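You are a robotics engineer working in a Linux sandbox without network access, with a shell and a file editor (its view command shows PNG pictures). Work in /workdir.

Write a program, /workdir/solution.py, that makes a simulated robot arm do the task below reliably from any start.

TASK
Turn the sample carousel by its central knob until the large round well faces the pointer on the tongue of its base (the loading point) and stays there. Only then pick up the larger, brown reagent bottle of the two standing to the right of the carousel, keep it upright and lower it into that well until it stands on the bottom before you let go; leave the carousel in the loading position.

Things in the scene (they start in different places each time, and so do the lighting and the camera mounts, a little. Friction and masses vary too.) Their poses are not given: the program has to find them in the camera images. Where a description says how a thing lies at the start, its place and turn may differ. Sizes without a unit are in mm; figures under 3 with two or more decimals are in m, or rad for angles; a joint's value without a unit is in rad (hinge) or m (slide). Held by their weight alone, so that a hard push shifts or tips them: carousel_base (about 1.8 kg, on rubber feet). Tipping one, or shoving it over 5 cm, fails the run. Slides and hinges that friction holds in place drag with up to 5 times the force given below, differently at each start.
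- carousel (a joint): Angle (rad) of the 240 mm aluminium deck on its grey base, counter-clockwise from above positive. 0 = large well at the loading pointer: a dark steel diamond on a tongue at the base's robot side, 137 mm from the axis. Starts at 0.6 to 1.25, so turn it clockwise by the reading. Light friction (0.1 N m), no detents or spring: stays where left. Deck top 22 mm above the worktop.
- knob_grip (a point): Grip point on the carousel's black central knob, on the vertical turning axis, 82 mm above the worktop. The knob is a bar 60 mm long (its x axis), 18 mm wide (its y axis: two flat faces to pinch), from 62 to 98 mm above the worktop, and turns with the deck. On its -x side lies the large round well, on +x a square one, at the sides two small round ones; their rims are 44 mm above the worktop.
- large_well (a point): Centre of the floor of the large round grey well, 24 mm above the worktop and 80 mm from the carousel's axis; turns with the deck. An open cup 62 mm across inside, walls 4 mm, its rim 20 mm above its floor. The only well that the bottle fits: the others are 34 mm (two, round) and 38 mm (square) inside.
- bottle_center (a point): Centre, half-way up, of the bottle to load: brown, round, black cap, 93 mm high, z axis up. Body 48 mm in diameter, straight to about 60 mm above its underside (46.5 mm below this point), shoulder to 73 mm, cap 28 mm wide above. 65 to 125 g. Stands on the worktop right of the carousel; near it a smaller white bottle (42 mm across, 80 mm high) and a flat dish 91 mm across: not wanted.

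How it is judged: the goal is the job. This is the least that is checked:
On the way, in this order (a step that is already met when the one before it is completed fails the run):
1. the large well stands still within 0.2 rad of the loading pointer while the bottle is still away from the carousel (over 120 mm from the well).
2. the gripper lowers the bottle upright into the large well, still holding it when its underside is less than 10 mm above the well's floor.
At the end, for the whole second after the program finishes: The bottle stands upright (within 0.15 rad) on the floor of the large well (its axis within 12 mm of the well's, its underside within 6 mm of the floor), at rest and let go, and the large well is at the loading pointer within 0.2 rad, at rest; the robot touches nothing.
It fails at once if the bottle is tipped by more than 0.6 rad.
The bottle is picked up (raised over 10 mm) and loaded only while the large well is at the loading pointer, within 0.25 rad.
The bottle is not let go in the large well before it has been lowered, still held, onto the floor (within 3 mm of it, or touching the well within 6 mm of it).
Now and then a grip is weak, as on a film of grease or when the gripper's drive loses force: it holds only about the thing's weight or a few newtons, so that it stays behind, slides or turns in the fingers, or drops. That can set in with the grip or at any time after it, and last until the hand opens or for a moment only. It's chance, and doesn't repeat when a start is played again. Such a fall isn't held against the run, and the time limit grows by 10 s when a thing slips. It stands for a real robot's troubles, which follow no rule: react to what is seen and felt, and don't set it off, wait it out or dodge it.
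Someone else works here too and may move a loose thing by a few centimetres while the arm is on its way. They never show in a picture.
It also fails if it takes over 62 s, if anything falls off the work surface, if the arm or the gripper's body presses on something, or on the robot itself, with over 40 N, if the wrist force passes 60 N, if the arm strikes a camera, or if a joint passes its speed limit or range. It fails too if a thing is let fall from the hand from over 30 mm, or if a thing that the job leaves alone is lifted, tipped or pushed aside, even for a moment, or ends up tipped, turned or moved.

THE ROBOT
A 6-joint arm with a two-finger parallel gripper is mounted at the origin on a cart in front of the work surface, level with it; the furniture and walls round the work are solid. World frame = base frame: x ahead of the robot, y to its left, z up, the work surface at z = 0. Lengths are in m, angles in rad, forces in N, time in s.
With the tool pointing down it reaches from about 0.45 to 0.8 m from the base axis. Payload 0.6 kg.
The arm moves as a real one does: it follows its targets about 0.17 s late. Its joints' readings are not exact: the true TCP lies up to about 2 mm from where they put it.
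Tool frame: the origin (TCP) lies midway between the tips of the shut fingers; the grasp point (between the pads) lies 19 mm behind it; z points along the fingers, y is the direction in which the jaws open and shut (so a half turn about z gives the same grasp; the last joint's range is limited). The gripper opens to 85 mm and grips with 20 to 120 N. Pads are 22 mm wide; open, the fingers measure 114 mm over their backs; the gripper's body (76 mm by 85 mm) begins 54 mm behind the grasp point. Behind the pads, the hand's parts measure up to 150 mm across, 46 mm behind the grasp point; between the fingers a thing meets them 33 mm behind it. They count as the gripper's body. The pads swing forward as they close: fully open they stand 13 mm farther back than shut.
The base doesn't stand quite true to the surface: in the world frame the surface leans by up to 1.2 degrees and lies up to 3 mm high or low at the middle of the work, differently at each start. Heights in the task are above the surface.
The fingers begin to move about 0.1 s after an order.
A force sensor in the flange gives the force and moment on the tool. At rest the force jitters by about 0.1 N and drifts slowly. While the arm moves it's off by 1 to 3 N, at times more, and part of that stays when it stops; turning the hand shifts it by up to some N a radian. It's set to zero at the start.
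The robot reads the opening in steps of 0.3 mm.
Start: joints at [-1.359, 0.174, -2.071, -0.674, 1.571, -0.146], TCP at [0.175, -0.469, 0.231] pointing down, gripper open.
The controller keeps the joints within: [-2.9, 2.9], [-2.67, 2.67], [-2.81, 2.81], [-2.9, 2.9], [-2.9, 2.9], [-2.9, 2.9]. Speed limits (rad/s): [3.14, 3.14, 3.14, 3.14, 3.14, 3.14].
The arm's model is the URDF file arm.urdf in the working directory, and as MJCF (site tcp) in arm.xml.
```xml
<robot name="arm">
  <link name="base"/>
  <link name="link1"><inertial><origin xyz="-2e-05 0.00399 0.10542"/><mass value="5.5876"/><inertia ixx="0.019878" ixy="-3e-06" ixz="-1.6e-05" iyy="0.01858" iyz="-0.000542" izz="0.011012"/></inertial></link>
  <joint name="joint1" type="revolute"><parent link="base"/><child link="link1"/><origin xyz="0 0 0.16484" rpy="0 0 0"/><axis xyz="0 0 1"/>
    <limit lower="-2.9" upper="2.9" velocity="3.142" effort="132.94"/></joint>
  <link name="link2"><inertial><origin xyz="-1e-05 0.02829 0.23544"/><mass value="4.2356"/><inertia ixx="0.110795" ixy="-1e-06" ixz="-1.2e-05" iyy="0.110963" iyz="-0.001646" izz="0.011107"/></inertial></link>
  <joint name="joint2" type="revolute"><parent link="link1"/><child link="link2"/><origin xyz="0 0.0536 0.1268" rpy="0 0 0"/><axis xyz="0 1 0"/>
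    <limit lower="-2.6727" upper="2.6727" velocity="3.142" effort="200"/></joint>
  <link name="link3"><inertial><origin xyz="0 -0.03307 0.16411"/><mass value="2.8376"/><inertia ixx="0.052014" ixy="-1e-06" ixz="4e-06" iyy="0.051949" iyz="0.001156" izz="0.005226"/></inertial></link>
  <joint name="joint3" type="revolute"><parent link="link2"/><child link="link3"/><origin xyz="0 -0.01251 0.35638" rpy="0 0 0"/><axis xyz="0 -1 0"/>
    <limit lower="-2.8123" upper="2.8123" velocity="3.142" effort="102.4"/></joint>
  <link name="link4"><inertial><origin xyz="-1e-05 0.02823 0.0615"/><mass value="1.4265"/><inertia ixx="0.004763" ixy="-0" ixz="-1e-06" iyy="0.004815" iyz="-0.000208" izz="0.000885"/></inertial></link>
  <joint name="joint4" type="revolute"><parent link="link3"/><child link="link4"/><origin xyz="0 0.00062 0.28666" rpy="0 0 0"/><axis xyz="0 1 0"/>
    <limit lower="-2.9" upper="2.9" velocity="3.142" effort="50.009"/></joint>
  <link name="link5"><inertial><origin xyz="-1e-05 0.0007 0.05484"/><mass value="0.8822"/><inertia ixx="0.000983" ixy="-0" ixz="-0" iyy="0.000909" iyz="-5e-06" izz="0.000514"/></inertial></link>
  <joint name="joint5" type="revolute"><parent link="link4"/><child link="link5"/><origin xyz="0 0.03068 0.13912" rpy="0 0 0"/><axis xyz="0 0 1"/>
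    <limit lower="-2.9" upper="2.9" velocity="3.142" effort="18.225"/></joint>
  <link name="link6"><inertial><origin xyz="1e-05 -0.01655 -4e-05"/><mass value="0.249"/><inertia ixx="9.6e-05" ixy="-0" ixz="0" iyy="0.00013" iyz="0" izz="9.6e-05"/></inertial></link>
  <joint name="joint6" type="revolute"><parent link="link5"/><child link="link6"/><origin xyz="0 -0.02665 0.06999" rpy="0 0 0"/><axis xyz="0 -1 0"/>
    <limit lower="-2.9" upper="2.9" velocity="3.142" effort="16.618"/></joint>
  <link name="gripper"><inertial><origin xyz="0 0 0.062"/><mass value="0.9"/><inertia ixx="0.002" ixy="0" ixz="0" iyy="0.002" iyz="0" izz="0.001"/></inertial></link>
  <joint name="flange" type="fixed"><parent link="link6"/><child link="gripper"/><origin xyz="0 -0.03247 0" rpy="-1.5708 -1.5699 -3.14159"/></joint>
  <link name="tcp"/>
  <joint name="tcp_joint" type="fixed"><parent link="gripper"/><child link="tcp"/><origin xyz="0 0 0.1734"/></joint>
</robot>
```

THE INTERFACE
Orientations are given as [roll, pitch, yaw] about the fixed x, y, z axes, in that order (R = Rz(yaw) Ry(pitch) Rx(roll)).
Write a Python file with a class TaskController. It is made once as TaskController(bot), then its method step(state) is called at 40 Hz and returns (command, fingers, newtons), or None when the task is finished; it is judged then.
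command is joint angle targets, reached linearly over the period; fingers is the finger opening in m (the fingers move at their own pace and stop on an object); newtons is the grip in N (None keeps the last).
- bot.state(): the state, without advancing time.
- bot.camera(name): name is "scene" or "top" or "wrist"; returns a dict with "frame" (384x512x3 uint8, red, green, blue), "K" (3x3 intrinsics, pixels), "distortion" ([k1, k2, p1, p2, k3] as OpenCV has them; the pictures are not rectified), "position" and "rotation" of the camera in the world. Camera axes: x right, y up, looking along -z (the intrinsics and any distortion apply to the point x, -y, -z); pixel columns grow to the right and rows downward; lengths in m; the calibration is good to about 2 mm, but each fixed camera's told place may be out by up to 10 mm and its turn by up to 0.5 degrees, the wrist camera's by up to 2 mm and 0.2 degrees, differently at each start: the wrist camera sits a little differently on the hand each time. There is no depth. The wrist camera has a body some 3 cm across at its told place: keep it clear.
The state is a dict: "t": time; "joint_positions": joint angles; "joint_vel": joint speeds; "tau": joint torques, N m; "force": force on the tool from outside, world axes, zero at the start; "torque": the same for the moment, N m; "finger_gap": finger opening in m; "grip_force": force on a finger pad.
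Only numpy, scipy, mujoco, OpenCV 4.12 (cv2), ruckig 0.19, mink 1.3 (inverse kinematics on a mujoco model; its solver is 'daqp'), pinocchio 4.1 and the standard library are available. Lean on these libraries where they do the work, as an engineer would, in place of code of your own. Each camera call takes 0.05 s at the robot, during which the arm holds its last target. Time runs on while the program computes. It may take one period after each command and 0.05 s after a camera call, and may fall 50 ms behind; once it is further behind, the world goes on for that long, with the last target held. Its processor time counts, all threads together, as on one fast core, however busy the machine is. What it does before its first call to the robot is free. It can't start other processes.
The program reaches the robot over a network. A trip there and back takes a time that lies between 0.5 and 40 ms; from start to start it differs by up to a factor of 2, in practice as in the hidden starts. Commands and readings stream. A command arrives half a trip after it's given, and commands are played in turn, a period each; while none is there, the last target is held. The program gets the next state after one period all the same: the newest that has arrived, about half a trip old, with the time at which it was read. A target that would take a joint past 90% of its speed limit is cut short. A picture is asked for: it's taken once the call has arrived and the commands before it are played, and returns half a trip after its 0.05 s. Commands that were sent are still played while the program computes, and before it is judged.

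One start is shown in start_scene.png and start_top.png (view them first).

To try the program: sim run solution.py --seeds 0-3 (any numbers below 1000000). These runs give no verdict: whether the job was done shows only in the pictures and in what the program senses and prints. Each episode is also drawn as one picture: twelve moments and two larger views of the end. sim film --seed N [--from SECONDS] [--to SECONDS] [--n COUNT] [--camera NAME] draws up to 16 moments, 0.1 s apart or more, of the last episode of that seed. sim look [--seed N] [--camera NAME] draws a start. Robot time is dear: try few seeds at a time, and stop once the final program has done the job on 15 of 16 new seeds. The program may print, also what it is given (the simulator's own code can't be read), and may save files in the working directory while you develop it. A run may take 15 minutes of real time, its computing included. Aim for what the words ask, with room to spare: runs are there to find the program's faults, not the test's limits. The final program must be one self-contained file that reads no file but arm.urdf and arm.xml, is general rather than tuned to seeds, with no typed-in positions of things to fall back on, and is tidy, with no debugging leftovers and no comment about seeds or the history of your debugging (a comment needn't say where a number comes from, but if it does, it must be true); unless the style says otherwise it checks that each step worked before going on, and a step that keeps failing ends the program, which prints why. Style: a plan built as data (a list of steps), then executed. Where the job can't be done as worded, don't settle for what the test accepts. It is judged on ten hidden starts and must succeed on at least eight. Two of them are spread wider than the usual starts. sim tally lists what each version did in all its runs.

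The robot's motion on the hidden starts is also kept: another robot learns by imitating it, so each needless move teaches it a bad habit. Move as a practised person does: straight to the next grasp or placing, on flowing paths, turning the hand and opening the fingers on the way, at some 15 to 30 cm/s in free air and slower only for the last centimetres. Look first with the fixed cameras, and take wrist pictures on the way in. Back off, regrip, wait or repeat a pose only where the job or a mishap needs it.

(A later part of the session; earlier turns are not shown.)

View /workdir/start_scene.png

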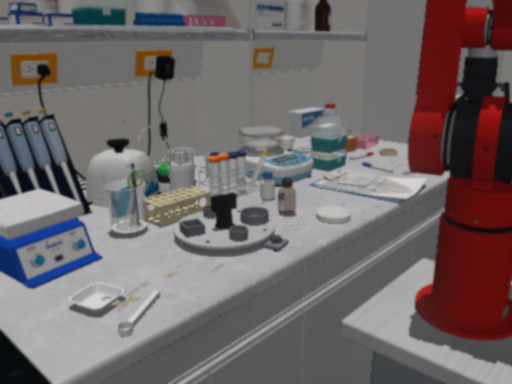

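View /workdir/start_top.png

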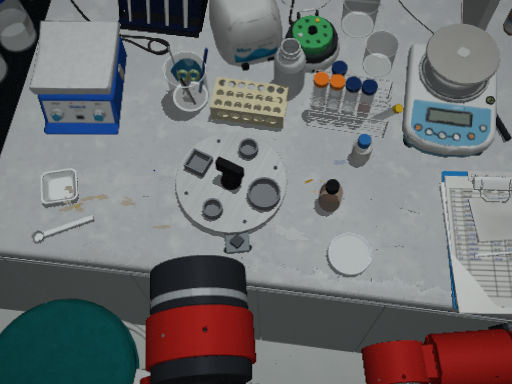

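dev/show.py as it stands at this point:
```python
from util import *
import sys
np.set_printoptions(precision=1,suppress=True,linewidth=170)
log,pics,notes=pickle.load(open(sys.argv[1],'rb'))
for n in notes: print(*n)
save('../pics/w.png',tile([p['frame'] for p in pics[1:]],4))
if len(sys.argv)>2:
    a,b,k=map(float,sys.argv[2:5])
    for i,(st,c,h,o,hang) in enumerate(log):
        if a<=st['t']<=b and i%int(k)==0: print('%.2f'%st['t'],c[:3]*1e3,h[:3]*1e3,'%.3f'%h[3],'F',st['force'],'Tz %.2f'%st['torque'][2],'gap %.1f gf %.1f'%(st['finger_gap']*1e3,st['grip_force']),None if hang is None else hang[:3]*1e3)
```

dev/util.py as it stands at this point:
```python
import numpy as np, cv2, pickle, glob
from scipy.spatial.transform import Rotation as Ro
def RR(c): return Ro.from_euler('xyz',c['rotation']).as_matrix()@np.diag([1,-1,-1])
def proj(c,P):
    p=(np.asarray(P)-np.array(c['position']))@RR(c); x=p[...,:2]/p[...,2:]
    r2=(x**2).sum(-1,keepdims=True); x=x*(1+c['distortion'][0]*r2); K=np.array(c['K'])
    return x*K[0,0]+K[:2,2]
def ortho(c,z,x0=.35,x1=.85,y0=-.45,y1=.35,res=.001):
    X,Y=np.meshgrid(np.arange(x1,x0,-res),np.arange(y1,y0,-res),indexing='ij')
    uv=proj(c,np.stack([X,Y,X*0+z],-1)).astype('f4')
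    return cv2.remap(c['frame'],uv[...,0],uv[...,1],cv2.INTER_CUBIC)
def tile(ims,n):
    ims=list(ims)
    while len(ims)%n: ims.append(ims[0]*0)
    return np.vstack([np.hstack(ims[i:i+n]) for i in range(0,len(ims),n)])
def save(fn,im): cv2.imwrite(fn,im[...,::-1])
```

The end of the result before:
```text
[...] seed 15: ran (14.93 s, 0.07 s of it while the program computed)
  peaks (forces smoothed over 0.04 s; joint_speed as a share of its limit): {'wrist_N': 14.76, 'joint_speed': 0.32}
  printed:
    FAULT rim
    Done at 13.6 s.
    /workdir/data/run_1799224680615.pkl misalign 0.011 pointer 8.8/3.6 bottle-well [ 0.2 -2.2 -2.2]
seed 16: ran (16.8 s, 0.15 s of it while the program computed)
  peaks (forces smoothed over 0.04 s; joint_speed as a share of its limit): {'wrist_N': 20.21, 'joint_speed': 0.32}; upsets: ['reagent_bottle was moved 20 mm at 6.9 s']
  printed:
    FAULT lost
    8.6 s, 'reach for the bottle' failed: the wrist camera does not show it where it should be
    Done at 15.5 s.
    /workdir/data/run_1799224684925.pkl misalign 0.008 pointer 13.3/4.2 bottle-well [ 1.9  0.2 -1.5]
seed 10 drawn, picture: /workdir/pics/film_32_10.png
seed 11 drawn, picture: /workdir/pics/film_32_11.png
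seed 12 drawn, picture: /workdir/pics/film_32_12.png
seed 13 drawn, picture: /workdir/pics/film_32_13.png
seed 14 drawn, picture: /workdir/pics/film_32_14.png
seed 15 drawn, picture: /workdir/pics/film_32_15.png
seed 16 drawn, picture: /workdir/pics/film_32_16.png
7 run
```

```bash
cd /workdir/dev; python show.py ../data/run_1799224670111.pkl 8.2 11 2; cp ../pics/w.png ../pics/w11.png;  python show.py ../data/run_1799224654272.pkl 9.2 10.4 2; cp ../pics/w.png ../pics/w13.png; python show.py ../data/run_1799224680273.pkl 12.2 13.4 2; cp ../pics/w.png ../pics/w14.png; python show.py ../data/run_1799224680615.pkl 11 13 3; python show.py ../data/run_1799224645234.pkl 10 13.3 4 | tail -34; python - <<'E'
from util import *
o=[]
for f,r in (('0111',range(9,15)),('4272',range(9,15)),('0273',range(11,17))):
    p=pickle.load(open(glob.glob('../data/run_*%s.pkl'%f)[0],'rb'))[1]; o+=[p[i]['frame'] for i in r]
save('../pics/a.png',tile(o,3))
E
```

View /workdir/pics/a.png

```text
0.0 0 -1 STEP survey the bench
0.23 1 1 STEP reach for the knob
2.3 84 2 track car True [517.886, 23.4, -4.337, 0.363] hand [434.4, -84.2, 157.4, 0.0]
2.4 86 2 track bot True [516.207, -191.956, -6.97, -0.306] hand [434.4, -84.2, 157.4, 0.0]
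2.88 105 3 track car True [518.51, 23.755, -5.723, 0.366] hand [509.5, 16.3, 135.9, 0.4]
2.98 107 3 track bot True [515.583, -197.823, -9.731, -0.29] hand [509.5, 16.3, 135.9, 0.4]
3.56 130 4 track car True [518.645, 23.511, -5.512, 0.364] hand [518.5, 23.3, 68.3, 0.4]
3.56 130 4 STEP pinch the knob
3.96 144 4 STEP turn the well to the pointer
5.13 191 4 STEP let go of the knob
5.38 201 5 track car True [518.399, 23.8, -4.858, -0.319] hand [518.5, 24.6, 64.6, -0.3]
5.38 201 5 STEP reach for the bottle
6.54 245 6 track bot True [513.725, -198.673, -10.453, -0.431] hand [517.6, -64.0, 133.6, -0.3]
7.12 266 7 track bot True [513.267, -191.953, -10.48, -0.499] hand [514.3, -188.7, 132.4, -0.3]
7.8 291 8 track bot True [513.905, -191.3, -8.786, -0.546] hand [513.0, -192.1, 68.2, -0.3]
7.88 292 8 STEP grip the bottle
8.18 304 8 STEP lift it
9.08 338 9 STEP reach for the bottle
9.41 351 10 track bot False [513.456, -192.012, -4.858, 0.0] hand [518.1, -192.5, 86.7, -0.3]
9.48 352 11 track bot False [513.456, -192.012, -4.858, 0.0] hand [513.6, -191.2, 88.5, -0.3]
10.52 391 12 track bot True [511.288, -200.543, -6.534, -0.025] hand [513.7, -191.0, 233.7, -0.3]
10.59 392 12 STEP reach for the bottle
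10.59 392 13 track bot True [511.137, -200.491, -7.214, -0.071] hand [513.4, -190.9, 236.6, -0.3]
11.18 413 14 track bot True [511.235, -200.559, -9.22, 0.014] hand [515.5, -196.1, 179.9, -0.3]
11.6 428 15 track bot True [511.365, -200.365, -9.105, -0.016] hand [511.4, -200.2, 73.5, -0.3]
11.68 429 15 STEP grip the bottle
12.01 442 15 STEP lift it
12.38 457 16 STEP carry it over the well
13.91 516 17 track car True [517.986, 24.001, -5.337, -0.319] hand [448.6, 5.0, 137.2, -0.3]
14.02 518 17 STEP lower it to the floor
15.47 576 17 STEP let go and withdraw
16.49 617 17 STEP check the result
16.57 618 18 track bot True [443.318, 46.836, 16.771, 0.131] hand [442.8, 48.8, 156.9, -0.3]
16.57 618 18 track car True [517.767, 24.011, -5.57, -0.319] hand [442.8, 48.8, 156.9, -0.3]
8.22 [ 513.3 -192.    64.9] [ 514.2 -192.2   65.6] -0.332 F [1.3 0.  3.2] Tz 0.00 gap 28.1 gf 17.2 [ -0.5   0.2 -74.4]
8.28 [ 513.3 -192.    66.1] [ 514.2 -192.2   65.7] -0.332 F [ 1.5 -0.2  2.4] Tz -0.01 gap 28.1 gf 16.8 [ -0.5   0.2 -74.4]
8.32 [ 513.3 -192.    69. ] [ 514.2 -192.1   65.7] -0.332 F [1.6 0.  1.9] Tz -0.00 gap 28.1 gf 16.9 [ -0.5   0.2 -74.4]
8.38 [ 513.3 -192.    73.7] [ 515.  -192.9   67. ] -0.332 F [ 0.7 -0.1  7.9] Tz 0.00 gap 26.6 gf 20.3 [ -0.5   0.2 -74.4]
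8.43 [ 513.3 -192.    80. ] [ 514.6 -192.8   67.8] -0.332 F [2.1 0.3 4.6] Tz 0.01 gap 26.6 gf 21.2 [ -0.5   0.2 -74.4]
8.47 [ 513.3 -192.    87.2] [ 512.9 -191.9   68.3] -0.332 F [ 2.   0.2 -1.3] Tz 0.01 gap 26.6 gf 19.9 [ -0.5   0.2 -74.4]
8.53 [ 513.3 -192.    94.6] [ 511.4 -190.9   70.3] -0.332 F [ 0.7  0.5 -2.7] Tz 0.01 gap 28.7 gf 0.0 [ -0.5   0.2 -78.4]
8.63 [ 513.3 -191.9  100.4] [ 512.8 -191.6   83. ] -0.332 F [1.2 0.4 0.7] Tz 0.01 gap 29.9 gf 0.1 [ -0.5   0.2 -78.4]
8.68 [ 513.3 -191.9  102. ] [ 512.8 -191.7   87.4] -0.332 F [ 1.6  0.6 -0.4] Tz 0.01 gap 29.9 gf 0.1 [ -0.5   0.2 -78.4]
8.73 [ 513.4 -191.9   99.6] [ 512.4 -191.4   91.4] -0.332 F [ 0.8  0.6 -0.9] Tz -0.01 gap 29.9 gf 0.0 [ -0.5   0.2 -78.4]
8.78 [ 513.6 -191.8   95.4] [ 513.1 -191.8   95.9] -0.332 F [0.9 0.8 1.1] Tz 0.01 gap 29.9 gf 0.0 [ -0.5   0.2 -78.4]
8.83 [ 513.8 -191.7   90.5] [ 514.2 -192.4   98.9] -0.332 F [ 1.6 -0.3  1.7] Tz 0.01 gap 29.9 gf 0.0 [ -0.5   0.2 -78.4]
8.88 [ 514.  -191.6   85.4] [ 514.3 -192.5   98.5] -0.332 F [ 1.7 -0.3  0.7] Tz -0.00 gap 27.5 gf 0.0 [ -0.5   0.2 -78.4]
8.93 [ 514.2 -191.6   80.8] [ 514.  -192.2   95.9] -0.332 F [ 1.  -0.1  1. ] Tz 0.00 gap 20.4 gf 0.0 [ -0.5   0.2 -78.4]
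8.98 [ 514.3 -191.5   77.5] [ 514.3 -192.2   92.5] -0.332 F [1.4 0.2 0.4] Tz -0.01 gap 13.0 gf 0.0 [ -0.5   0.2 -78.4]
9.03 [ 514.3 -191.5   76.8] [ 516.8 -192.7   91.1] -0.332 F [-3.   2.6 15.6] Tz 0.02 gap 5.6 gf 8.7 [ -0.5   0.2 -78.4]
9.08 [ 514.3 -191.5   76.8] [ 520.2 -194.1   91.4] -0.331 F [-4.5  3.1 29.7] Tz 0.04 gap 11.2 gf 14.4 [ -0.5   0.2 -78.4]
9.13 [ 514.3 -191.5   77.1] [ 522.2 -195.5   91.2] -0.332 F [-4.5  2.4 36.3] Tz 0.07 gap 18.9 gf 18.2 [ -0.5   0.2 -78.4]
9.18 [ 514.3 -191.5   78.4] [ 523.5 -196.1   91. ] -0.332 F [-3.6  1.5 36.5] Tz 0.08 gap 26.3 gf 17.8 [ -0.5   0.2 -78.4]
9.23 [ 514.3 -191.5   81.2] [ 524.1 -195.5   90.3] -0.331 F [-1.4  2.2 33.6] Tz 0.06 gap 33.7 gf 16.4 [ -0.5   0.2 -78.4]
9.28 [ 514.3 -191.5   86. ] [ 523.6 -195.3   89.4] -0.332 F [ 0.9  1.1 27.7] Tz 0.02 gap 41.4 gf 13.4 [ -0.5   0.2 -78.4]
9.33 [ 514.3 -191.5   92.6] [ 522.2 -194.7   88.1] -0.332 F [ 2.   1.2 21.1] Tz 0.01 gap 48.8 gf 10.3 [ -0.5   0.2 -78.4]
9.38 [ 514.3 -191.5  100.3] [ 519.5 -193.1   86.7] -0.332 F [ 1.5  2.  13.3] Tz 0.00 gap 55.4 gf 7.3 [ -0.5   0.2 -78.4]
9.48 [ 514.2 -191.6  108.5] [ 513.6 -191.2   88.5] -0.333 F [ 0.4  0.2 -2.2] Tz -0.00 gap 55.9 gf 0.0 [ -0.5   0.2 -78.4]
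9.59 [ 514.  -191.7  116.5] [ 514.2 -191.2   98. ] -0.332 F [1.1 0.2 0.8] Tz 0.00 gap 55.9 gf 0.0 [ -0.5   0.2 -78.4]
9.64 [ 513.8 -191.8  122.6] [ 513.7 -191.2  101.3] -0.332 F [ 2.   0.3 -0.7] Tz -0.00 gap 55.9 gf 0.0 [ -0.5   0.2 -78.4]
9.69 [ 513.8 -191.8  126.3] [ 512.9 -190.5  105.4] -0.332 F [ 0.7  0.5 -1.5] Tz -0.00 gap 55.9 gf 0.0 [ -0.5   0.2 -78.4]
9.74 [ 513.7 -191.8  130.3] [ 513.1 -190.7  111.3] -0.332 F [ 0.7  1.  -0.8] Tz 0.00 gap 55.9 gf 0.0 [ -0.5   0.2 -78.4]
9.79 [ 513.7 -191.8  136.1] [ 513.8 -191.1  117.3] -0.332 F [ 1.4 -0.4  0.5] Tz 0.00 gap 55.9 gf 0.0 [ -0.5   0.2 -78.4]
9.84 [ 513.7 -191.8  143.9] [ 513.8 -191.   122.2] -0.332 F [1.  0.1 0. ] Tz 0.00 gap 55.9 gf 0.0 [ -0.5   0.2 -78.4]
9.89 [ 513.7 -191.8  153.6] [ 513.2 -190.8  126.5] -0.332 F [ 0.1 -0.3 -0.7] Tz 0.00 gap 55.9 gf 0.0 [ -0.5   0.2 -78.4]
9.94 [ 513.7 -191.8  164.9] [ 512.6 -190.5  131.7] -0.332 F [ 0.8  0.3 -0.4] Tz 0.00 gap 55.9 gf 0.0 [ -0.5   0.2 -78.4]
9.99 [ 513.7 -191.8  177. ] [ 512.4 -190.3  138.6] -0.332 F [ 1.4  0.9 -1.5] Tz 0.00 gap 55.9 gf 0.0 [ -0.5   0.2 -78.4]
10.04 [ 513.7 -191.8  189.3] [ 512.5 -190.4  147.2] -0.332 F [ 1.2  0.7 -0.7] Tz 0.01 gap 55.9 gf 0.0 [ -0.5   0.2 -78.4]
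10.09 [ 513.7 -191.8  201.3] [ 512.6 -190.5  157.2] -0.332 F [2.5 0.3 0.4] Tz 0.00 gap 55.9 gf 0.0 [ -0.5   0.2 -78.4]
10.14 [ 513.7 -191.8  212.3] [ 512.9 -190.6  168.3] -0.332 F [ 2.   0.8 -0.2] Tz -0.00 gap 55.9 gf 0.0 [ -0.5   0.2 -78.4]
10.19 [ 513.7 -191.8  221.6] [ 513.2 -190.8  180. ] -0.332 F [ 1.6  0.  -0.8] Tz 0.01 gap 55.9 gf 0.0 [ -0.5   0.2 -78.4]
10.24 [ 513.7 -191.8  229. ] [ 513.5 -190.9  191.6] -0.332 F [ 2.2  0.6 -0.1] Tz 0.00 gap 55.9 gf 0.0 [ -0.5   0.2 -78.4]
10.29 [ 513.7 -191.8  234.4] [ 513.8 -191.   202.7] -0.332 F [ 1.8 -0.3  0.1] Tz 0.00 gap 55.9 gf 0.0 [ -0.5   0.2 -78.4]
10.34 [ 513.7 -191.8  237.7] [ 513.9 -191.1  212.6] -0.332 F [ 1.1  0.2 -0. ] Tz 0.01 gap 55.9 gf 0.0 [ -0.5   0.2 -78.4]
10.39 [ 513.7 -191.8  239.4] [ 514.  -191.1  220.9] -0.332 F [ 1.5 -0.   0.1] Tz 0.01 gap 55.9 gf 0.0 [ -0.5   0.2 -78.4]
10.44 [ 513.7 -191.8  239.9] [ 513.9 -191.1  227.4] -0.332 F [1.1 0.9 1.1] Tz 0.00 gap 55.9 gf 0.0 [ -0.5   0.2 -78.4]
10.49 [ 513.7 -191.8  240. ] [ 513.8 -191.1  232.1] -0.332 F [1.5 0.8 0.4] Tz 0.01 gap 55.9 gf 0.0 [ -0.5   0.2 -78.4]
10.59 [ 513.7 -191.8  240. ] [ 513.4 -190.9  236.6] -0.332 F [1.2 0.  0.1] Tz -0.00 gap 55.9 gf 0.0 [ -0.5   0.2 -78.4]
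10.70 [ 513.7 -191.9  239.5] [ 513.1 -191.1  237.8] -0.332 F [ 1.4  0.1 -0.1] Tz 0.01 gap 55.9 gf 0.0 [ -0.5   0.2 -78.4]
10.75 [ 513.7 -192.   237.5] [ 513.1 -191.2  238.2] -0.332 F [ 1.5  0.4 -0.4] Tz 0.00 gap 55.9 gf 0.0 [ -0.5   0.2 -78.4]
10.80 [ 513.6 -192.2  232.6] [ 513.3 -191.4  238.5] -0.332 F [ 1.3  0.3 -0.2] Tz 0.01 gap 55.9 gf 0.0 [ -0.5   0.2 -78.4]
10.85 [ 513.5 -192.6  224. ] [ 513.4 -191.6  238.4] -0.332 F [ 0.8 -0.  -0.5] Tz -0.01 gap 55.9 gf 0.0 [ -0.5   0.2 -78.4]
10.90 [ 513.3 -193.2  211.6] [ 514.5 -192.2  238.1] -0.332 F [1.1 0.9 0.4] Tz -0.01 gap 55.9 gf 0.0 [ -0.5   0.2 -78.4]
10.95 [ 513.1 -193.9  196. ] [ 515.4 -193.   235.1] -0.332 F [1.6 0.1 2.2] Tz -0.00 gap 55.9 gf 0.0 [ -0.5   0.2 -78.4]
11.00 [ 512.9 -194.8  178.3] [ 515.6 -193.5  228. ] -0.332 F [1.4 1.1 2. ] Tz 0.01 gap 55.9 gf 0.0 [ -0.5   0.2 -78.4]
0.0 0 -1 STEP survey the bench
0.35 1 1 STEP reach for the knob
2.6 91 2 track car True [538.663, 47.859, 0.227, 0.479] hand [472.7, -50.9, 156.0, 0.2]
2.71 93 2 track bot True [603.907, -185.347, -3.238, -0.149] hand [472.7, -50.9, 156.0, 0.2]
3.13 110 3 track car True [538.98, 48.025, -0.371, 0.483] hand [534.1, 39.3, 139.5, 0.5]
3.24 112 3 track bot True [604.159, -185.75, -3.451, -0.131] hand [534.1, 39.3, 139.5, 0.5]
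3.82 135 4 track car True [539.168, 48.088, -0.751, 0.483] hand [538.9, 47.5, 73.5, 0.5]
3.82 135 4 STEP pinch the knob
4.22 149 4 STEP turn the well to the pointer
5.38 195 4 STEP let go of the knob
5.62 205 5 track car True [538.856, 48.073, -0.197, -0.162] hand [539.0, 48.7, 69.9, -0.2]
5.62 205 5 STEP reach for the bottle
6.89 253 6 track bot True [603.694, -185.711, -3.521, -0.1] hand [570.1, -62.9, 139.7, -0.2]
7.45 273 7 track bot True [603.556, -185.426, -3.374, -0.102] hand [600.3, -175.9, 138.5, -0.2]
8.13 298 8 track bot True [603.499, -185.3, -3.491, 0.041] hand [603.0, -184.7, 74.8, -0.2]
8.22 299 8 STEP grip the bottle
8.54 312 8 STEP lift it
8.92 327 9 STEP carry it over the well
10.25 378 9 STEP reach for the bottle
10.25 378 10 track bot False [505.949, -86.216, -0.197, 0.0] hand [491.0, -50.2, 137.6, -0.2]
10.25 378 10 track bot False [505.949, -86.216, 23.803, 0.0] hand [491.0, -50.2, 137.6, -0.2]
10.94 403 11 track bot False [505.949, -86.216, -0.197, 0.0] hand [502.4, -77.0, 141.1, -0.2]
10.94 403 11 track bot False [505.949, -86.216, 23.803, 0.0] hand [502.4, -77.0, 141.1, -0.2]
11.97 442 12 track bot False [505.949, -86.216, -0.197, 0.0] hand [506.3, -86.3, 234.7, -0.2]
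11.97 442 12 track bot False [505.949, -86.216, 23.803, 0.0] hand [506.3, -86.3, 234.7, -0.2]
12.06 443 12 STEP reach for the bottle
12.06 443 13 track bot False [505.949, -86.216, -0.197, 0.0] hand [505.8, -86.2, 237.4, -0.2]
12.06 443 13 track bot False [505.949, -86.216, 23.803, 0.0] hand [505.8, -86.2, 237.4, -0.2]
12.62 463 14 track bot False [505.949, -86.216, -0.197, 0.0] hand [509.1, -87.4, 188.7, -0.2]
12.62 463 14 track bot False [505.949, -86.216, 23.803, 0.0] hand [509.1, -87.4, 188.7, -0.2]
13.83 509 15 track bot False [505.949, -86.216, -0.197, 0.0] hand [506.8, -86.7, 236.2, -0.2]
13.83 509 15 track bot False [505.949, -86.216, 23.803, 0.0] hand [506.8, -86.7, 236.2, -0.2]
13.93 510 15 STEP reach for the bottle
13.93 510 16 track bot False [505.949, -86.216, -0.197, 0.0] hand [506.1, -86.5, 238.7, -0.2]
13.93 510 16 track bot False [505.949, -86.216, 23.803, 0.0] hand [506.1, -86.5, 238.7, -0.2]
14.48 530 17 track bot False [505.949, -86.216, -0.197, 0.0] hand [509.0, -87.4, 188.8, -0.2]
14.48 530 17 track bot False [505.949, -86.216, 23.803, 0.0] hand [509.0, -87.4, 188.8, -0.2]
15.69 576 18 track bot False [505.949, -86.216, -0.197, 0.0] hand [506.8, -86.6, 236.2, -0.2]
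15.69 576 18 track bot False [505.949, -86.216, 23.803, 0.0] hand [506.8, -86.6, 236.2, -0.2]
15.78 577 18 STEP reach for the bottle
15.78 577 19 track bot False [505.949, -86.216, -0.197, 0.0] hand [506.2, -86.4, 238.8, -0.2]
15.78 577 19 track bot False [505.949, -86.216, 23.803, 0.0] hand [506.2, -86.4, 238.8, -0.2]
16.34 597 20 track bot False [505.949, -86.216, -0.197, 0.0] hand [509.1, -87.1, 188.8, -0.2]
16.34 597 20 track bot False [505.949, -86.216, 23.803, 0.0] hand [509.1, -87.1, 188.8, -0.2]
17.56 643 21 track bot False [505.949, -86.216, -0.197, 0.0] hand [506.9, -86.4, 236.2, -0.2]
17.56 643 21 track bot False [505.949, -86.216, 23.803, 0.0] hand [506.9, -86.4, 236.2, -0.2]
9.20 [ 594.7 -176.8  135.5] [ 601.7 -184.6  111. ] -0.174 F [ 0.6 -1.7 -3.4] Tz 0.05 gap 26.6 gf 22.5 [ -0.5   0.1 -69.3]
9.25 [ 589.1 -171.4  138.5] [ 601.4 -184.3  118.5] -0.174 F [ 1.7 -2.3 -1.9] Tz 0.05 gap 26.6 gf 22.5 [ -0.5   0.1 -69.3]
9.30 [ 582.3 -164.8  139.7] [ 600.3 -183.   126.3] -0.175 F [ 1.4 -2.9 -1.5] Tz 0.06 gap 26.6 gf 22.5 [ -0.5   0.1 -69.3]
9.35 [ 574.8 -157.5  139.8] [ 597.5 -180.   132.3] -0.175 F [ 1.5 -2.8 -0.3] Tz 0.05 gap 26.6 gf 22.5 [ -0.5   0.1 -69.3]
9.40 [ 566.9 -149.8  139.4] [ 592.9 -175.5  136.3] -0.175 F [ 1.2 -2.2 -0.5] Tz 0.07 gap 26.6 gf 22.5 [ -0.5   0.1 -69.3]
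9.45 [ 559.  -142.2  138.9] [ 587.  -169.8  138.5] -0.175 F [ 1.3 -2.  -0.1] Tz 0.06 gap 26.6 gf 22.5 [ -0.5   0.1 -69.3]
9.50 [ 551.1 -134.5  138.4] [ 580.3 -163.3  139.6] -0.175 F [ 1.9 -2.8 -1.5] Tz 0.05 gap 26.6 gf 22.5 [ -0.5   0.1 -69.3]
9.55 [ 543.2 -126.9  137.9] [ 573.2 -156.3  140.1] -0.175 F [ 1.9 -2.7 -1.3] Tz 0.06 gap 26.6 gf 22.5 [ -0.5   0.1 -69.3]
9.60 [ 535.4 -119.2  137.4] [ 565.8 -149.   140.2] -0.175 F [ 1.4 -2.1 -0. ] Tz 0.06 gap 26.6 gf 22.5 [ -0.5   0.1 -69.3]
9.65 [ 527.5 -111.6  137. ] [ 558.3 -141.5  140.1] -0.174 F [ 1.3 -1.8 -1.4] Tz 0.05 gap 26.6 gf 22.5 [ -0.5   0.1 -69.3]
9.70 [ 519.9 -104.2  136.5] [ 550.6 -134.   139.8] -0.174 F [ 1.8 -2.3 -0.9] Tz 0.04 gap 26.6 gf 22.5 [ -0.5   0.1 -69.3]
9.75 [512.8 -97.1 136.1] [ 542.9 -126.4  139.5] -0.174 F [ 1.  -1.9 -0.4] Tz 0.07 gap 26.6 gf 22.5 [ -0.5   0.1 -69.3]
9.80 [506.7 -90.2 135.7] [ 535.2 -118.8  139.2] -0.174 F [ 1.1 -1.8  0.2] Tz 0.06 gap 26.6 gf 22.5 [ -0.5   0.1 -69.3]
9.85 [501.6 -83.2 135.4] [ 527.8 -111.4  138.9] -0.174 F [ 0.8 -1.4 -0. ] Tz 0.05 gap 30.5 gf 0.0 [ -0.5   0.1 -69.3]
9.90 [497.4 -75.7 135.3] [ 521.1 -104.3  139. ] -0.174 F [ 1.2 -2.  -0.2] Tz 0.06 gap 31.1 gf 0.0 [ -0.5   0.1 -69.3]
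9.95 [494.1 -67.5 135.2] [514.7 -97.2 138.7] -0.174 F [ 0.6 -2.1  0.1] Tz 0.06 gap 31.1 gf 0.0 [ -0.5   0.1 -69.3]
10.00 [491.3 -58.5 135.1] [509.  -90.  138.4] -0.174 F [ 0.5 -1.9 -0.3] Tz 0.06 gap 26.3 gf 0.0 [ -0.5   0.1 -69.3]
10.05 [488.7 -49.4 135.1] [504.1 -82.5 138.2] -0.175 F [ 0.4 -2.2 -0.4] Tz 0.06 gap 18.9 gf 0.0 [ -0.5   0.1 -69.3]
10.10 [486.9 -42.7 135.1] [500.1 -74.6 138.1] -0.175 F [ 0.5 -2.4  0.6] Tz 0.07 gap 11.5 gf 0.0 [ -0.5   0.1 -69.3]
10.15 [486.  -39.7 135.1] [496.7 -66.2 138.1] -0.175 F [ 1.7 -2.1 -0.5] Tz 0.05 gap 7.7 gf 0.0 [ -0.5   0.1 -69.3]
10.20 [485.9 -39.2 135.1] [493.8 -58.  138. ] -0.174 F [ 1.2 -1.  -0.1] Tz 0.06 gap 14.8 gf 0.0 [ -0.5   0.1 -69.3]
10.25 [485.9 -39.2 135.1] [491.3 -51.1 137.7] -0.173 F [ 1.5 -0.5  0.3] Tz 0.06 gap 22.2 gf 0.0 [ -0.5   0.1 -69.3]
10.37 [486.  -39.6 135.1] [488.  -42.9 136.5] -0.173 F [ 1.  -2.1  0.3] Tz 0.06 gap 39.7 gf 0.0 [ -0.5   0.1 -69.3]
0.0 0 -1 STEP survey the bench
0.25 1 1 STEP reach for the knob
2.62 96 2 track car True [534.278, 91.035, -1.593, 1.268] hand [463.2, -2.3, 155.0, 0.8]
2.73 98 2 track bot False [495.0, -305.397, -1.593, 0.0] hand [463.2, -2.3, 155.0, 0.8]
3.15 115 3 track car True [534.633, 91.242, -2.168, 1.268] hand [525.4, 86.7, 138.0, 1.2]
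3.26 117 3 track bot False [495.0, -305.397, -2.168, 0.0] hand [525.4, 86.7, 138.0, 1.2]
3.83 140 4 track car True [534.973, 91.284, -2.363, 1.267] hand [534.4, 91.0, 71.7, 1.3]
3.83 140 4 STEP pinch the knob
4.23 154 4 STEP turn the well to the pointer
5.71 213 4 STEP let go of the knob
5.96 223 5 track car True [534.928, 91.142, -2.303, 0.259] hand [534.4, 92.2, 68.1, 0.3]
5.96 223 5 STEP reach for the bottle
7.77 293 6 track bot True [493.894, -322.138, -3.915, 0.125] hand [508.1, -176.5, 141.3, 0.3]
8.37 315 7 track bot True [494.755, -320.255, -2.267, 0.095] hand [494.3, -312.5, 138.9, 0.2]
9.05 340 8 track bot True [494.834, -320.181, -2.247, 0.125] hand [494.3, -320.0, 76.2, 0.3]
9.12 341 8 STEP grip the bottle
9.45 354 8 STEP lift it
9.8 368 9 STEP carry it over the well
11.88 449 10 track car True [534.876, 91.122, -2.365, 0.259] hand [462.4, 29.4, 178.1, 0.3]
11.98 451 10 STEP lower it to the floor
12.78 483 10 STEP reach for the bottle
13.11 496 11 track bot False [458.914, 70.096, -2.365, 0.0] hand [456.6, 70.5, 108.8, 0.3]
13.11 496 11 track bot False [458.914, 70.096, 21.635, 0.0] hand [456.6, 70.5, 108.8, 0.3]
13.19 497 12 track bot False [458.914, 70.096, -2.365, 0.0] hand [457.4, 70.6, 116.7, 0.3]
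13.19 497 12 track bot False [458.914, 70.096, 21.635, 0.0] hand [457.4, 70.6, 116.7, 0.3]
14.14 533 13 track bot False [458.914, 70.096, -2.365, 0.0] hand [457.9, 70.6, 235.7, 0.3]
14.14 533 13 track bot False [458.914, 70.096, 21.635, 0.0] hand [457.9, 70.6, 235.7, 0.3]
14.22 534 13 STEP reach for the bottle
14.22 534 14 track bot False [458.914, 70.096, -2.365, 0.0] hand [457.6, 70.6, 237.7, 0.3]
14.22 534 14 track bot False [458.914, 70.096, 21.635, 0.0] hand [457.6, 70.6, 237.7, 0.3]
14.72 552 15 track bot False [458.914, 70.096, -2.365, 0.0] hand [461.4, 70.6, 204.5, 0.3]
14.72 552 15 track bot False [458.914, 70.096, 21.635, 0.0] hand [461.4, 70.6, 204.5, 0.3]
15.83 594 16 track bot False [458.914, 70.096, -2.365, 0.0] hand [459.9, 70.2, 235.7, 0.3]
15.83 594 16 track bot False [458.914, 70.096, 21.635, 0.0] hand [459.9, 70.2, 235.7, 0.3]
15.91 595 16 STEP reach for the bottle
15.91 595 17 track bot False [458.914, 70.096, -2.365, 0.0] hand [459.3, 70.2, 238.4, 0.3]
15.91 595 17 track bot False [458.914, 70.096, 21.635, 0.0] hand [459.3, 70.2, 238.4, 0.3]
16.42 613 18 track bot False [458.914, 70.096, -2.365, 0.0] hand [462.0, 70.2, 204.6, 0.3]
16.42 613 18 track bot False [458.914, 70.096, 21.635, 0.0] hand [462.0, 70.2, 204.6, 0.3]
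17.52 655 19 track bot False [458.914, 70.096, -2.365, 0.0] hand [460.0, 70.0, 235.8, 0.3]
17.52 655 19 track bot False [458.914, 70.096, 21.635, 0.0] hand [460.0, 70.0, 235.8, 0.3]
17.6 656 19 STEP reach for the bottle
17.6 656 20 track bot False [458.914, 70.096, -2.365, 0.0] hand [459.3, 70.0, 238.6, 0.3]
17.6 656 20 track bot False [458.914, 70.096, 21.635, 0.0] hand [459.3, 70.0, 238.6, 0.3]
18.1 674 21 track bot False [458.914, 70.096, -2.365, 0.0] hand [462.0, 70.1, 204.6, 0.3]
18.1 674 21 track bot False [458.914, 70.096, 21.635, 0.0] hand [462.0, 70.1, 204.6, 0.3]
19.21 716 22 track bot False [458.914, 70.096, -2.365, 0.0] hand [459.9, 70.0, 235.8, 0.3]
19.21 716 22 track bot False [458.914, 70.096, 21.635, 0.0] hand [459.9, 70.0, 235.8, 0.3]
12.21 [457.8  70.7 164.1] [459.   66.6 177.1] 0.252 F [ 0.8  0.5 -1.2] Tz -0.01 gap 26.6 gf 21.3 [ -0.2  -0.1 -76.2]
12.26 [457.8  70.7 157.3] [459.1  68.2 175.1] 0.252 F [ 0.7  1.1 -0.6] Tz -0.01 gap 26.6 gf 21.3 [ -0.2  -0.1 -76.2]
12.31 [457.8  70.7 149.9] [459.1  69.1 171.7] 0.251 F [ 0.6  0.8 -0.2] Tz 0.00 gap 26.6 gf 21.3 [ -0.2  -0.1 -76.2]
12.36 [457.8  70.7 142.4] [459.   69.6 166.8] 0.251 F [ 0.7  0.7 -0.2] Tz -0.01 gap 26.6 gf 21.3 [ -0.2  -0.1 -76.2]
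12.41 [457.8  70.7 134.9] [458.8  69.9 160.8] 0.251 F [-0.1  0.2 -1. ] Tz -0.01 gap 26.6 gf 21.3 [ -0.2  -0.1 -76.2]
12.46 [457.8  70.7 127.4] [458.8  70.  154.3] 0.250 F [ 0.9  0.5 -1.2] Tz -0.01 gap 26.6 gf 21.3 [ -0.2  -0.1 -76.2]
12.51 [457.8  70.7 120.1] [459.   70.1 147.5] 0.250 F [ 1.  -0.5 -0.1] Tz -0.02 gap 30.8 gf 0.0 [ -0.2  -0.1 -76.2]
12.56 [457.8  70.7 113.5] [459.4  70.1 140.6] 0.250 F [ 1.3  0.2 -0.1] Tz -0.01 gap 31.1 gf 0.0 [ -0.2  -0.1 -76.2]
12.61 [457.8  70.7 108.3] [459.4  70.2 133.2] 0.250 F [0.3 0.2 0.1] Tz -0.01 gap 31.1 gf 0.0 [ -0.2  -0.1 -76.2]
12.66 [457.8  70.7 105. ] [459.2  70.2 126. ] 0.250 F [ 0.5 -0.1 -0.2] Tz -0.01 gap 25.2 gf 0.0 [ -0.2  -0.1 -76.2]
12.71 [457.8  70.7 103. ] [459.   70.1 119.3] 0.250 F [ 1.1  0.3 -0.4] Tz -0.01 gap 17.8 gf 0.0 [ -0.2  -0.1 -76.2]
12.76 [457.8  70.7 102.7] [458.7  70.1 113.7] 0.250 F [ 1.6  1.  -0.6] Tz -0.01 gap 10.1 gf 0.0 [ -0.2  -0.1 -76.2]
12.81 [457.8  70.7 102.8] [458.5  70.1 109.4] 0.250 F [ 0.8  0.  -0.6] Tz -0.01 gap 8.9 gf 0.0 [ -0.2  -0.1 -76.2]
12.86 [457.8  70.7 103.5] [458.4  70.1 106.6] 0.250 F [ 1.5  1.  -0.8] Tz -0.01 gap 16.0 gf 0.0 [ -0.2  -0.1 -76.2]
12.91 [457.8  70.7 105.5] [458.4  70.2 105.1] 0.250 F [ 0.3  0.8 -0.3] Tz -0.01 gap 23.4 gf 0.0 [ -0.2  -0.1 -76.2]
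12.96 [457.8  70.7 109.3] [458.4  70.3 104.6] 0.250 F [ 0.4  0.5 -0.5] Tz -0.01 gap 31.1 gf 0.0 [ -0.2  -0.1 -76.2]
13.01 [457.8  70.7 115. ] [458.4  70.4 104.9] 0.250 F [ 0.3  1.  -0.5] Tz -0.01 gap 38.5 gf 0.0 [ -0.2  -0.1 -76.2]
13.06 [457.8  70.7 122.3] [457.8  70.4 106. ] 0.251 F [ 0.5  0.7 -1.3] Tz -0.02 gap 45.9 gf 0.0 [ -0.2  -0.1 -76.2]
13.11 [457.8  70.6 130.4] [456.7  70.5 108.3] 0.251 F [ 0.4  0.7 -1.3] Tz -0.02 gap 53.3 gf 0.0 [ -0.2  -0.1 -76.2]
13.27 [458.   70.5 138.7] [458.3  70.6 123.6] 0.251 F [ 0.4  0.1 -0.4] Tz -0.01 gap 55.9 gf 0.0 [ -0.2  -0.1 -76.2]
13.32 [458.2  70.4 145.9] [457.9  70.7 126.7] 0.251 F [ 0.1  0.2 -0.5] Tz -0.01 gap 55.9 gf 0.0 [ -0.2  -0.1 -76.2]
13.37 [458.3  70.4 150.8] [457.   70.5 130.2] 0.251 F [ 0.3  0.4 -2.2] Tz -0.02 gap 55.9 gf 0.0 [ -0.2  -0.1 -76.2]
0.0 0 -1 STEP survey the bench
0.2 1 1 STEP reach for the knob
2.48 92 2 track car True [537.311, 74.178, -2.568, 0.66] hand [462.0, -35.5, 156.7, 0.3]
2.58 94 2 track bot False [497.5, -180.493, -2.568, 0.0] hand [462.0, -35.5, 156.7, 0.3]
3.05 113 3 track car True [537.166, 71.979, 0.833, 0.661] hand [530.5, 66.1, 137.4, 0.6]
3.16 115 3 track bot False [497.5, -180.493, 0.833, 0.0] hand [530.5, 66.1, 137.4, 0.6]
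3.73 138 4 track car True [537.189, 70.997, 1.791, 0.653] hand [537.0, 72.2, 74.7, 0.7]
3.73 138 4 STEP pinch the knob
4.13 152 4 STEP turn the well to the pointer
5.51 207 4 STEP let go of the knob
5.76 217 5 track car True [536.853, 70.477, 0.997, -0.291] hand [536.7, 72.3, 70.3, -0.3]
5.76 217 5 STEP reach for the bottle
7.03 266 6 track bot True [500.641, -186.571, -5.586, 0.118] hand [518.2, -51.1, 144.0, -0.3]
7.62 287 7 track bot True [499.821, -187.325, -7.529, 0.026] hand [500.9, -174.3, 139.6, -0.3]
8.29 312 8 track bot True [500.095, -186.833, -7.51, -0.064] hand [500.0, -186.8, 71.4, -0.3]
8.38 313 8 STEP grip the bottle
8.7 326 8 STEP lift it
9.05 340 9 STEP carry it over the well
10.9 412 10 track car True [536.55, 70.931, 0.875, -0.289] hand [465.7, 51.9, 178.4, -0.3]
10.9 412 10 STEP lower it to the floor
12.6 478 10 STEP let go and withdraw
13.55 516 10 STEP check the result
13.63 517 11 track bot True [459.834, 91.653, 22.255, -0.158] hand [460.4, 82.3, 164.2, -0.3]
13.63 517 11 track car True [536.246, 70.825, 0.474, -0.291] hand [460.4, 82.3, 164.2, -0.3]
11.00 [461.2  88.7 178.4] [463.1  69.6 178.4] -0.291 F [-1.8  2.1 -0.8] Tz 0.01 gap 26.6 gf 21.0 [ -0.4  11.1 -95.7]
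11.07 [460.6  89.9 175.9] [461.9  77.9 178.5] -0.292 F [-1.9  0.7 -0.9] Tz 0.01 gap 26.6 gf 21.0 [ -0.4  11.1 -95.7]
11.15 [460.4  86.9 169.5] [461.6  84.3 178.8] -0.292 F [-2.  1.  0.] Tz 0.00 gap 26.6 gf 21.0 [ -0.4  11.1 -95.7]
11.22 [460.3  83.7 159.7] [461.9  86.7 177.2] -0.292 F [-1.6  0.6  0.6] Tz -0.00 gap 26.6 gf 21.0 [ -0.4  11.1 -95.7]
11.30 [460.3  82.6 148.6] [461.5  86.2 171.5] -0.294 F [-1.7 -0.2  0.5] Tz 0.02 gap 26.6 gf 21.0 [ -0.4  11.1 -95.7]
11.38 [460.3  82.6 138. ] [461.1  84.8 163. ] -0.294 F [-1.3 -0.9 -0.2] Tz 0.00 gap 26.6 gf 21.0 [ -0.4  11.1 -95.7]
11.45 [460.3  82.6 130.2] [460.9  83.7 153.1] -0.294 F [-1.7 -0.8 -0. ] Tz 0.01 gap 26.6 gf 21.0 [ -0.4  11.1 -95.7]
11.53 [460.3  82.6 126.4] [460.5  83.1 142.9] -0.295 F [-1.4 -0.2 -0.7] Tz 0.02 gap 26.6 gf 21.0 [ -0.4  11.1 -95.7]
11.60 [460.3  82.6 124.6] [460.   82.8 134.6] -0.295 F [-1.5 -0.1 -0.3] Tz 0.01 gap 26.6 gf 21.0 [ -0.4  11.1 -95.7]
11.68 [460.3  82.6 123.6] [459.9  82.7 129.3] -0.295 F [-2.2 -0.5 -0.7] Tz 0.03 gap 26.6 gf 21.0 [ -0.4  11.1 -95.7]
11.75 [460.3  82.6 122.5] [460.2  82.7 126.6] -0.294 F [-1.6  0.1 -0.4] Tz 0.01 gap 26.6 gf 21.0 [ -0.4  11.1 -95.7]
11.82 [460.3  82.6 121.5] [460.6  82.7 125.1] -0.294 F [-1.9  0.  -0.2] Tz 0.01 gap 26.6 gf 21.0 [ -0.4  11.1 -95.7]
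11.90 [460.3  82.6 120.4] [460.7  82.7 123.8] -0.294 F [-2.1 -0.3  0.2] Tz 0.01 gap 26.6 gf 21.0 [ -0.4  11.1 -95.7]
11.97 [460.3  82.6 119.4] [460.6  82.7 122.5] -0.294 F [-2.2 -0.1  0.2] Tz 0.01 gap 26.6 gf 21.0 [ -0.4  11.1 -95.7]
12.05 [460.3  82.6 118.3] [460.6  82.7 121.3] -0.294 F [-2.1 -0.3 -0.4] Tz 0.02 gap 26.6 gf 21.0 [ -0.4  11.1 -95.7]
12.12 [460.3  82.6 117.3] [460.5  82.7 120.2] -0.294 F [-2.1 -0.5 -0.3] Tz 0.01 gap 26.6 gf 21.0 [ -0.4  11.1 -95.7]
12.20 [460.3  82.6 116.2] [460.5  82.7 119. ] -0.294 F [-1.9 -0.6  0.1] Tz 0.01 gap 26.6 gf 21.0 [ -0.4  11.1 -95.7]
12.28 [460.3  82.6 115.2] [460.4  82.6 117.9] -0.294 F [-2.  -0.2 -0. ] Tz 0.01 gap 26.6 gf 21.0 [ -0.4  11.1 -95.7]
12.35 [460.3  82.6 114.1] [460.4  82.6 116.8] -0.294 F [-2.1 -0.1 -0.1] Tz 0.02 gap 26.6 gf 21.0 [ -0.4  11.1 -95.7]
12.43 [460.3  82.6 113.1] [460.4  82.6 115.7] -0.294 F [-1.6  0.4  0.7] Tz 0.01 gap 26.6 gf 21.1 [ -0.4  11.1 -95.7]
12.50 [460.3  82.6 112.6] [460.6  82.9 114.9] -0.294 F [-2.1  1.1  1.2] Tz 0.01 gap 26.6 gf 21.2 [ -0.4  11.1 -95.7]
12.57 [460.3  82.6 112.6] [460.9  83.1 114.3] -0.294 F [-2.6  1.7  3.1] Tz 0.01 gap 26.6 gf 21.4 [ -0.4  11.1 -95.7]
12.65 [460.3  82.6 114.1] [461.   83.2 113.8] -0.293 F [-2.5  2.1  3.5] Tz 0.01 gap 26.6 gf 21.5 [ -0.4  11.1 -95.7]
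12.72 [460.3  82.6 114.1] [460.8  82.7 113.7] -0.293 F [-0.9 -0.6  1.1] Tz 0.01 gap 29.0 gf 0.0 [ -0.4  11.1 -95.7]
12.80 [460.3  82.6 114.1] [460.   82.2 113. ] -0.294 F [-2.   1.6 -0. ] Tz 0.01 gap 40.0 gf 0.0 [ -0.4  11.1 -95.7]
12.88 [460.3  82.6 114.4] [460.1  82.  113.4] -0.294 F [-1.7 -0.5  0.3] Tz 0.00 gap 51.2 gf 0.0 [ -0.4  11.1 -95.7]
12.95 [460.3  82.6 116.9] [460.   82.2 113.6] -0.294 F [-1.9  0.3  0.5] Tz 0.02 gap 55.9 gf 0.0 [ -0.4  11.1 -95.7]
14.21 536 11 track car True [521.992, 95.747, -1.108, -0.212] hand [444.2, 112.5, 161.7, -0.2]
10.00 [ 567.6 -193.1  176.1] [ 588.8 -222.3  161.6] -0.224 F [ 1.  -1.5  0.1] Tz -0.04 gap 26.6 gf 21.1 [ -0.3   0.1 -75.6]
10.10 [ 554.8 -175.3  176.8] [ 578.5 -207.3  172.2] -0.224 F [ 1.1 -1.2 -1.1] Tz -0.04 gap 26.6 gf 21.1 [ -0.3   0.1 -75.6]
10.20 [ 541.9 -157.4  176.8] [ 566.2 -190.1  176.6] -0.224 F [ 0.2 -1.5 -1.1] Tz -0.02 gap 26.6 gf 21.1 [ -0.3   0.1 -75.6]
10.30 [ 529.1 -139.5  176.8] [ 553.4 -172.3  178. ] -0.223 F [ 1.5 -1.4 -1.8] Tz -0.05 gap 26.6 gf 21.1 [ -0.3   0.1 -75.6]
10.40 [ 516.2 -121.7  176.8] [ 540.7 -154.5  178.6] -0.223 F [ 0.1 -1.   0.5] Tz -0.04 gap 28.4 gf 0.0 [ -0.3   0.1 -75.6]
10.50 [ 503.7 -104.2  176.8] [ 527.8 -136.6  178.7] -0.223 F [ 0.1 -0.7 -0.9] Tz -0.04 gap 26.3 gf 20.2 [ -0.3   0.1 -75.6]
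10.60 [493.1 -88.4 176.8] [ 515.2 -118.9  179.1] -0.223 F [-0.1 -1.  -0.6] Tz -0.03 gap 26.3 gf 20.2 [ -0.3   0.1 -75.6]
10.70 [485.7 -72.9 176.8] [ 503.4 -102.   179.1] -0.223 F [ 0.2 -0.8 -0.5] Tz -0.04 gap 26.3 gf 20.2 [ -0.3   0.1 -75.6]
10.80 [480.8 -55.4 176.8] [493.9 -86.2 179.3] -0.223 F [ 0.8 -1.6 -0.9] Tz -0.05 gap 26.3 gf 20.2 [ -0.3   0.1 -75.6]
10.90 [476.3 -34.9 176.8] [487.  -69.8 179.3] -0.224 F [-0.5 -0.6 -1.4] Tz -0.02 gap 26.3 gf 20.2 [ -0.3   0.1 -75.6]
11.00 [471.6 -13.4 176.8] [481.7 -51.3 179.4] -0.224 F [ 1.4 -1.1 -0.4] Tz -0.04 gap 26.3 gf 20.2 [ -0.3   0.1 -75.6]
11.10 [466.9   8.1 176.8] [476.9 -30.9 179.4] -0.224 F [ 0.2 -1.6 -1. ] Tz -0.03 gap 26.3 gf 20.2 [ -0.3   0.1 -75.6]
11.20 [462.3  29.6 176.8] [472.2  -9.8 179.4] -0.224 F [ 1.2 -2.4 -1.9] Tz -0.04 gap 26.3 gf 20.2 [ -0.3   0.1 -75.6]
11.30 [457.6  51.1 176.8] [467.6  11.6 179.4] -0.223 F [ 0.2 -0.3 -1.7] Tz -0.04 gap 26.3 gf 20.2 [ -0.3   0.1 -75.6]
11.40 [453.   72.6 176.8] [462.9  33.1 179.4] -0.223 F [-0.6  0.3 -1.5] Tz -0.04 gap 26.3 gf 20.2 [ -0.3   0.1 -75.6]
11.50 [448.7  92.3 176.8] [458.3  54.6 179.5] -0.223 F [ 0.2 -1.3 -0.9] Tz -0.05 gap 26.3 gf 20.2 [ -0.3   0.1 -75.6]
11.66 [445.7 105.8 176.8] [451.4  85.9 179.5] -0.222 F [ 0.9  0.4 -0. ] Tz -0.05 gap 26.3 gf 20.2 [ -0.3   0.1 -86.1]
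11.76 [444.4 111.6 176. ] [448.7  97.1 179.3] -0.222 F [-0.1 -0.2 -1.8] Tz -0.03 gap 26.3 gf 20.2 [ -0.3   0.1 -86.1]
11.86 [444.1 112.5 170.2] [446.8 105.6 178.9] -0.223 F [ 0.2 -0.4 -1.3] Tz -0.05 gap 26.3 gf 20.2 [ -0.3   0.1 -86.1]
11.96 [444.1 112.5 157.8] [446.  110.  175.8] -0.223 F [ 0.2 -0.3 -0.2] Tz -0.04 gap 26.3 gf 20.2 [ -0.3   0.1 -86.1]
12.06 [444.1 112.5 142.9] [445.6 111.5 167.4] -0.223 F [ 0.3 -1.   0.4] Tz -0.03 gap 26.3 gf 20.2 [ -0.3   0.1 -86.1]
12.16 [444.1 112.5 128.3] [445.4 112.  154.9] -0.224 F [ 0.9 -0.7 -0.1] Tz -0.04 gap 26.3 gf 20.2 [ -0.3   0.1 -86.1]
12.26 [444.1 112.5 117.9] [445.3 112.1 140.8] -0.224 F [ 0. -1. -0.] Tz -0.02 gap 26.3 gf 20.2 [ -0.3   0.1 -86.1]
12.36 [444.1 112.5 114. ] [444.8 112.1 127.6] -0.224 F [ 1.1 -0.9 -1.5] Tz -0.03 gap 26.3 gf 20.2 [ -0.3   0.1 -86.1]
12.46 [444.1 112.5 112.4] [444.5 112.  119. ] -0.224 F [ 0.2 -0.6 -1.3] Tz -0.03 gap 26.3 gf 20.2 [ -0.3   0.1 -86.1]
12.56 [444.1 112.5 111. ] [444.8 112.1 115.2] -0.224 F [ 0.1 -0.2 -0.8] Tz -0.02 gap 26.3 gf 20.2 [ -0.3   0.1 -86.1]
12.66 [444.1 112.5 109.6] [444.9 112.3 113.2] -0.224 F [-0.4 -0.6 -0.7] Tz -0.01 gap 26.3 gf 20.2 [ -0.3   0.1 -86.1]
12.76 [444.1 112.5 108.2] [444.7 112.4 111.5] -0.223 F [ 0.  -0.6 -0.3] Tz -0.03 gap 26.3 gf 20.2 [ -0.3   0.1 -86.1]
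12.86 [444.1 112.5 106.8] [444.6 112.5 109.9] -0.223 F [ 0.2 -0.8 -0.7] Tz -0.03 gap 26.3 gf 20.2 [ -0.3   0.1 -86.1]
12.96 [444.1 112.5 105.4] [444.4 112.5 108.3] -0.223 F [ 0.3 -0.5 -0.8] Tz -0.02 gap 26.3 gf 20.2 [ -0.3   0.1 -86.1]
13.06 [444.1 112.5 104. ] [444.3 112.5 106.8] -0.223 F [ 0.5 -0.5 -0.7] Tz -0.02 gap 26.3 gf 20.2 [ -0.3   0.1 -86.1]
13.16 [444.1 112.5 105.9] [444.9 112.6 105.9] -0.223 F [-0.6 -0.7  2.2] Tz -0.03 gap 26.3 gf 20.4 [ -0.3   0.1 -86.1]
13.26 [444.1 112.5 105.9] [445.5 112.6 105.9] -0.223 F [-1.7 -0.9  5.7] Tz -0.03 gap 26.3 gf 20.7 [ -0.3   0.1 -86.1]
```

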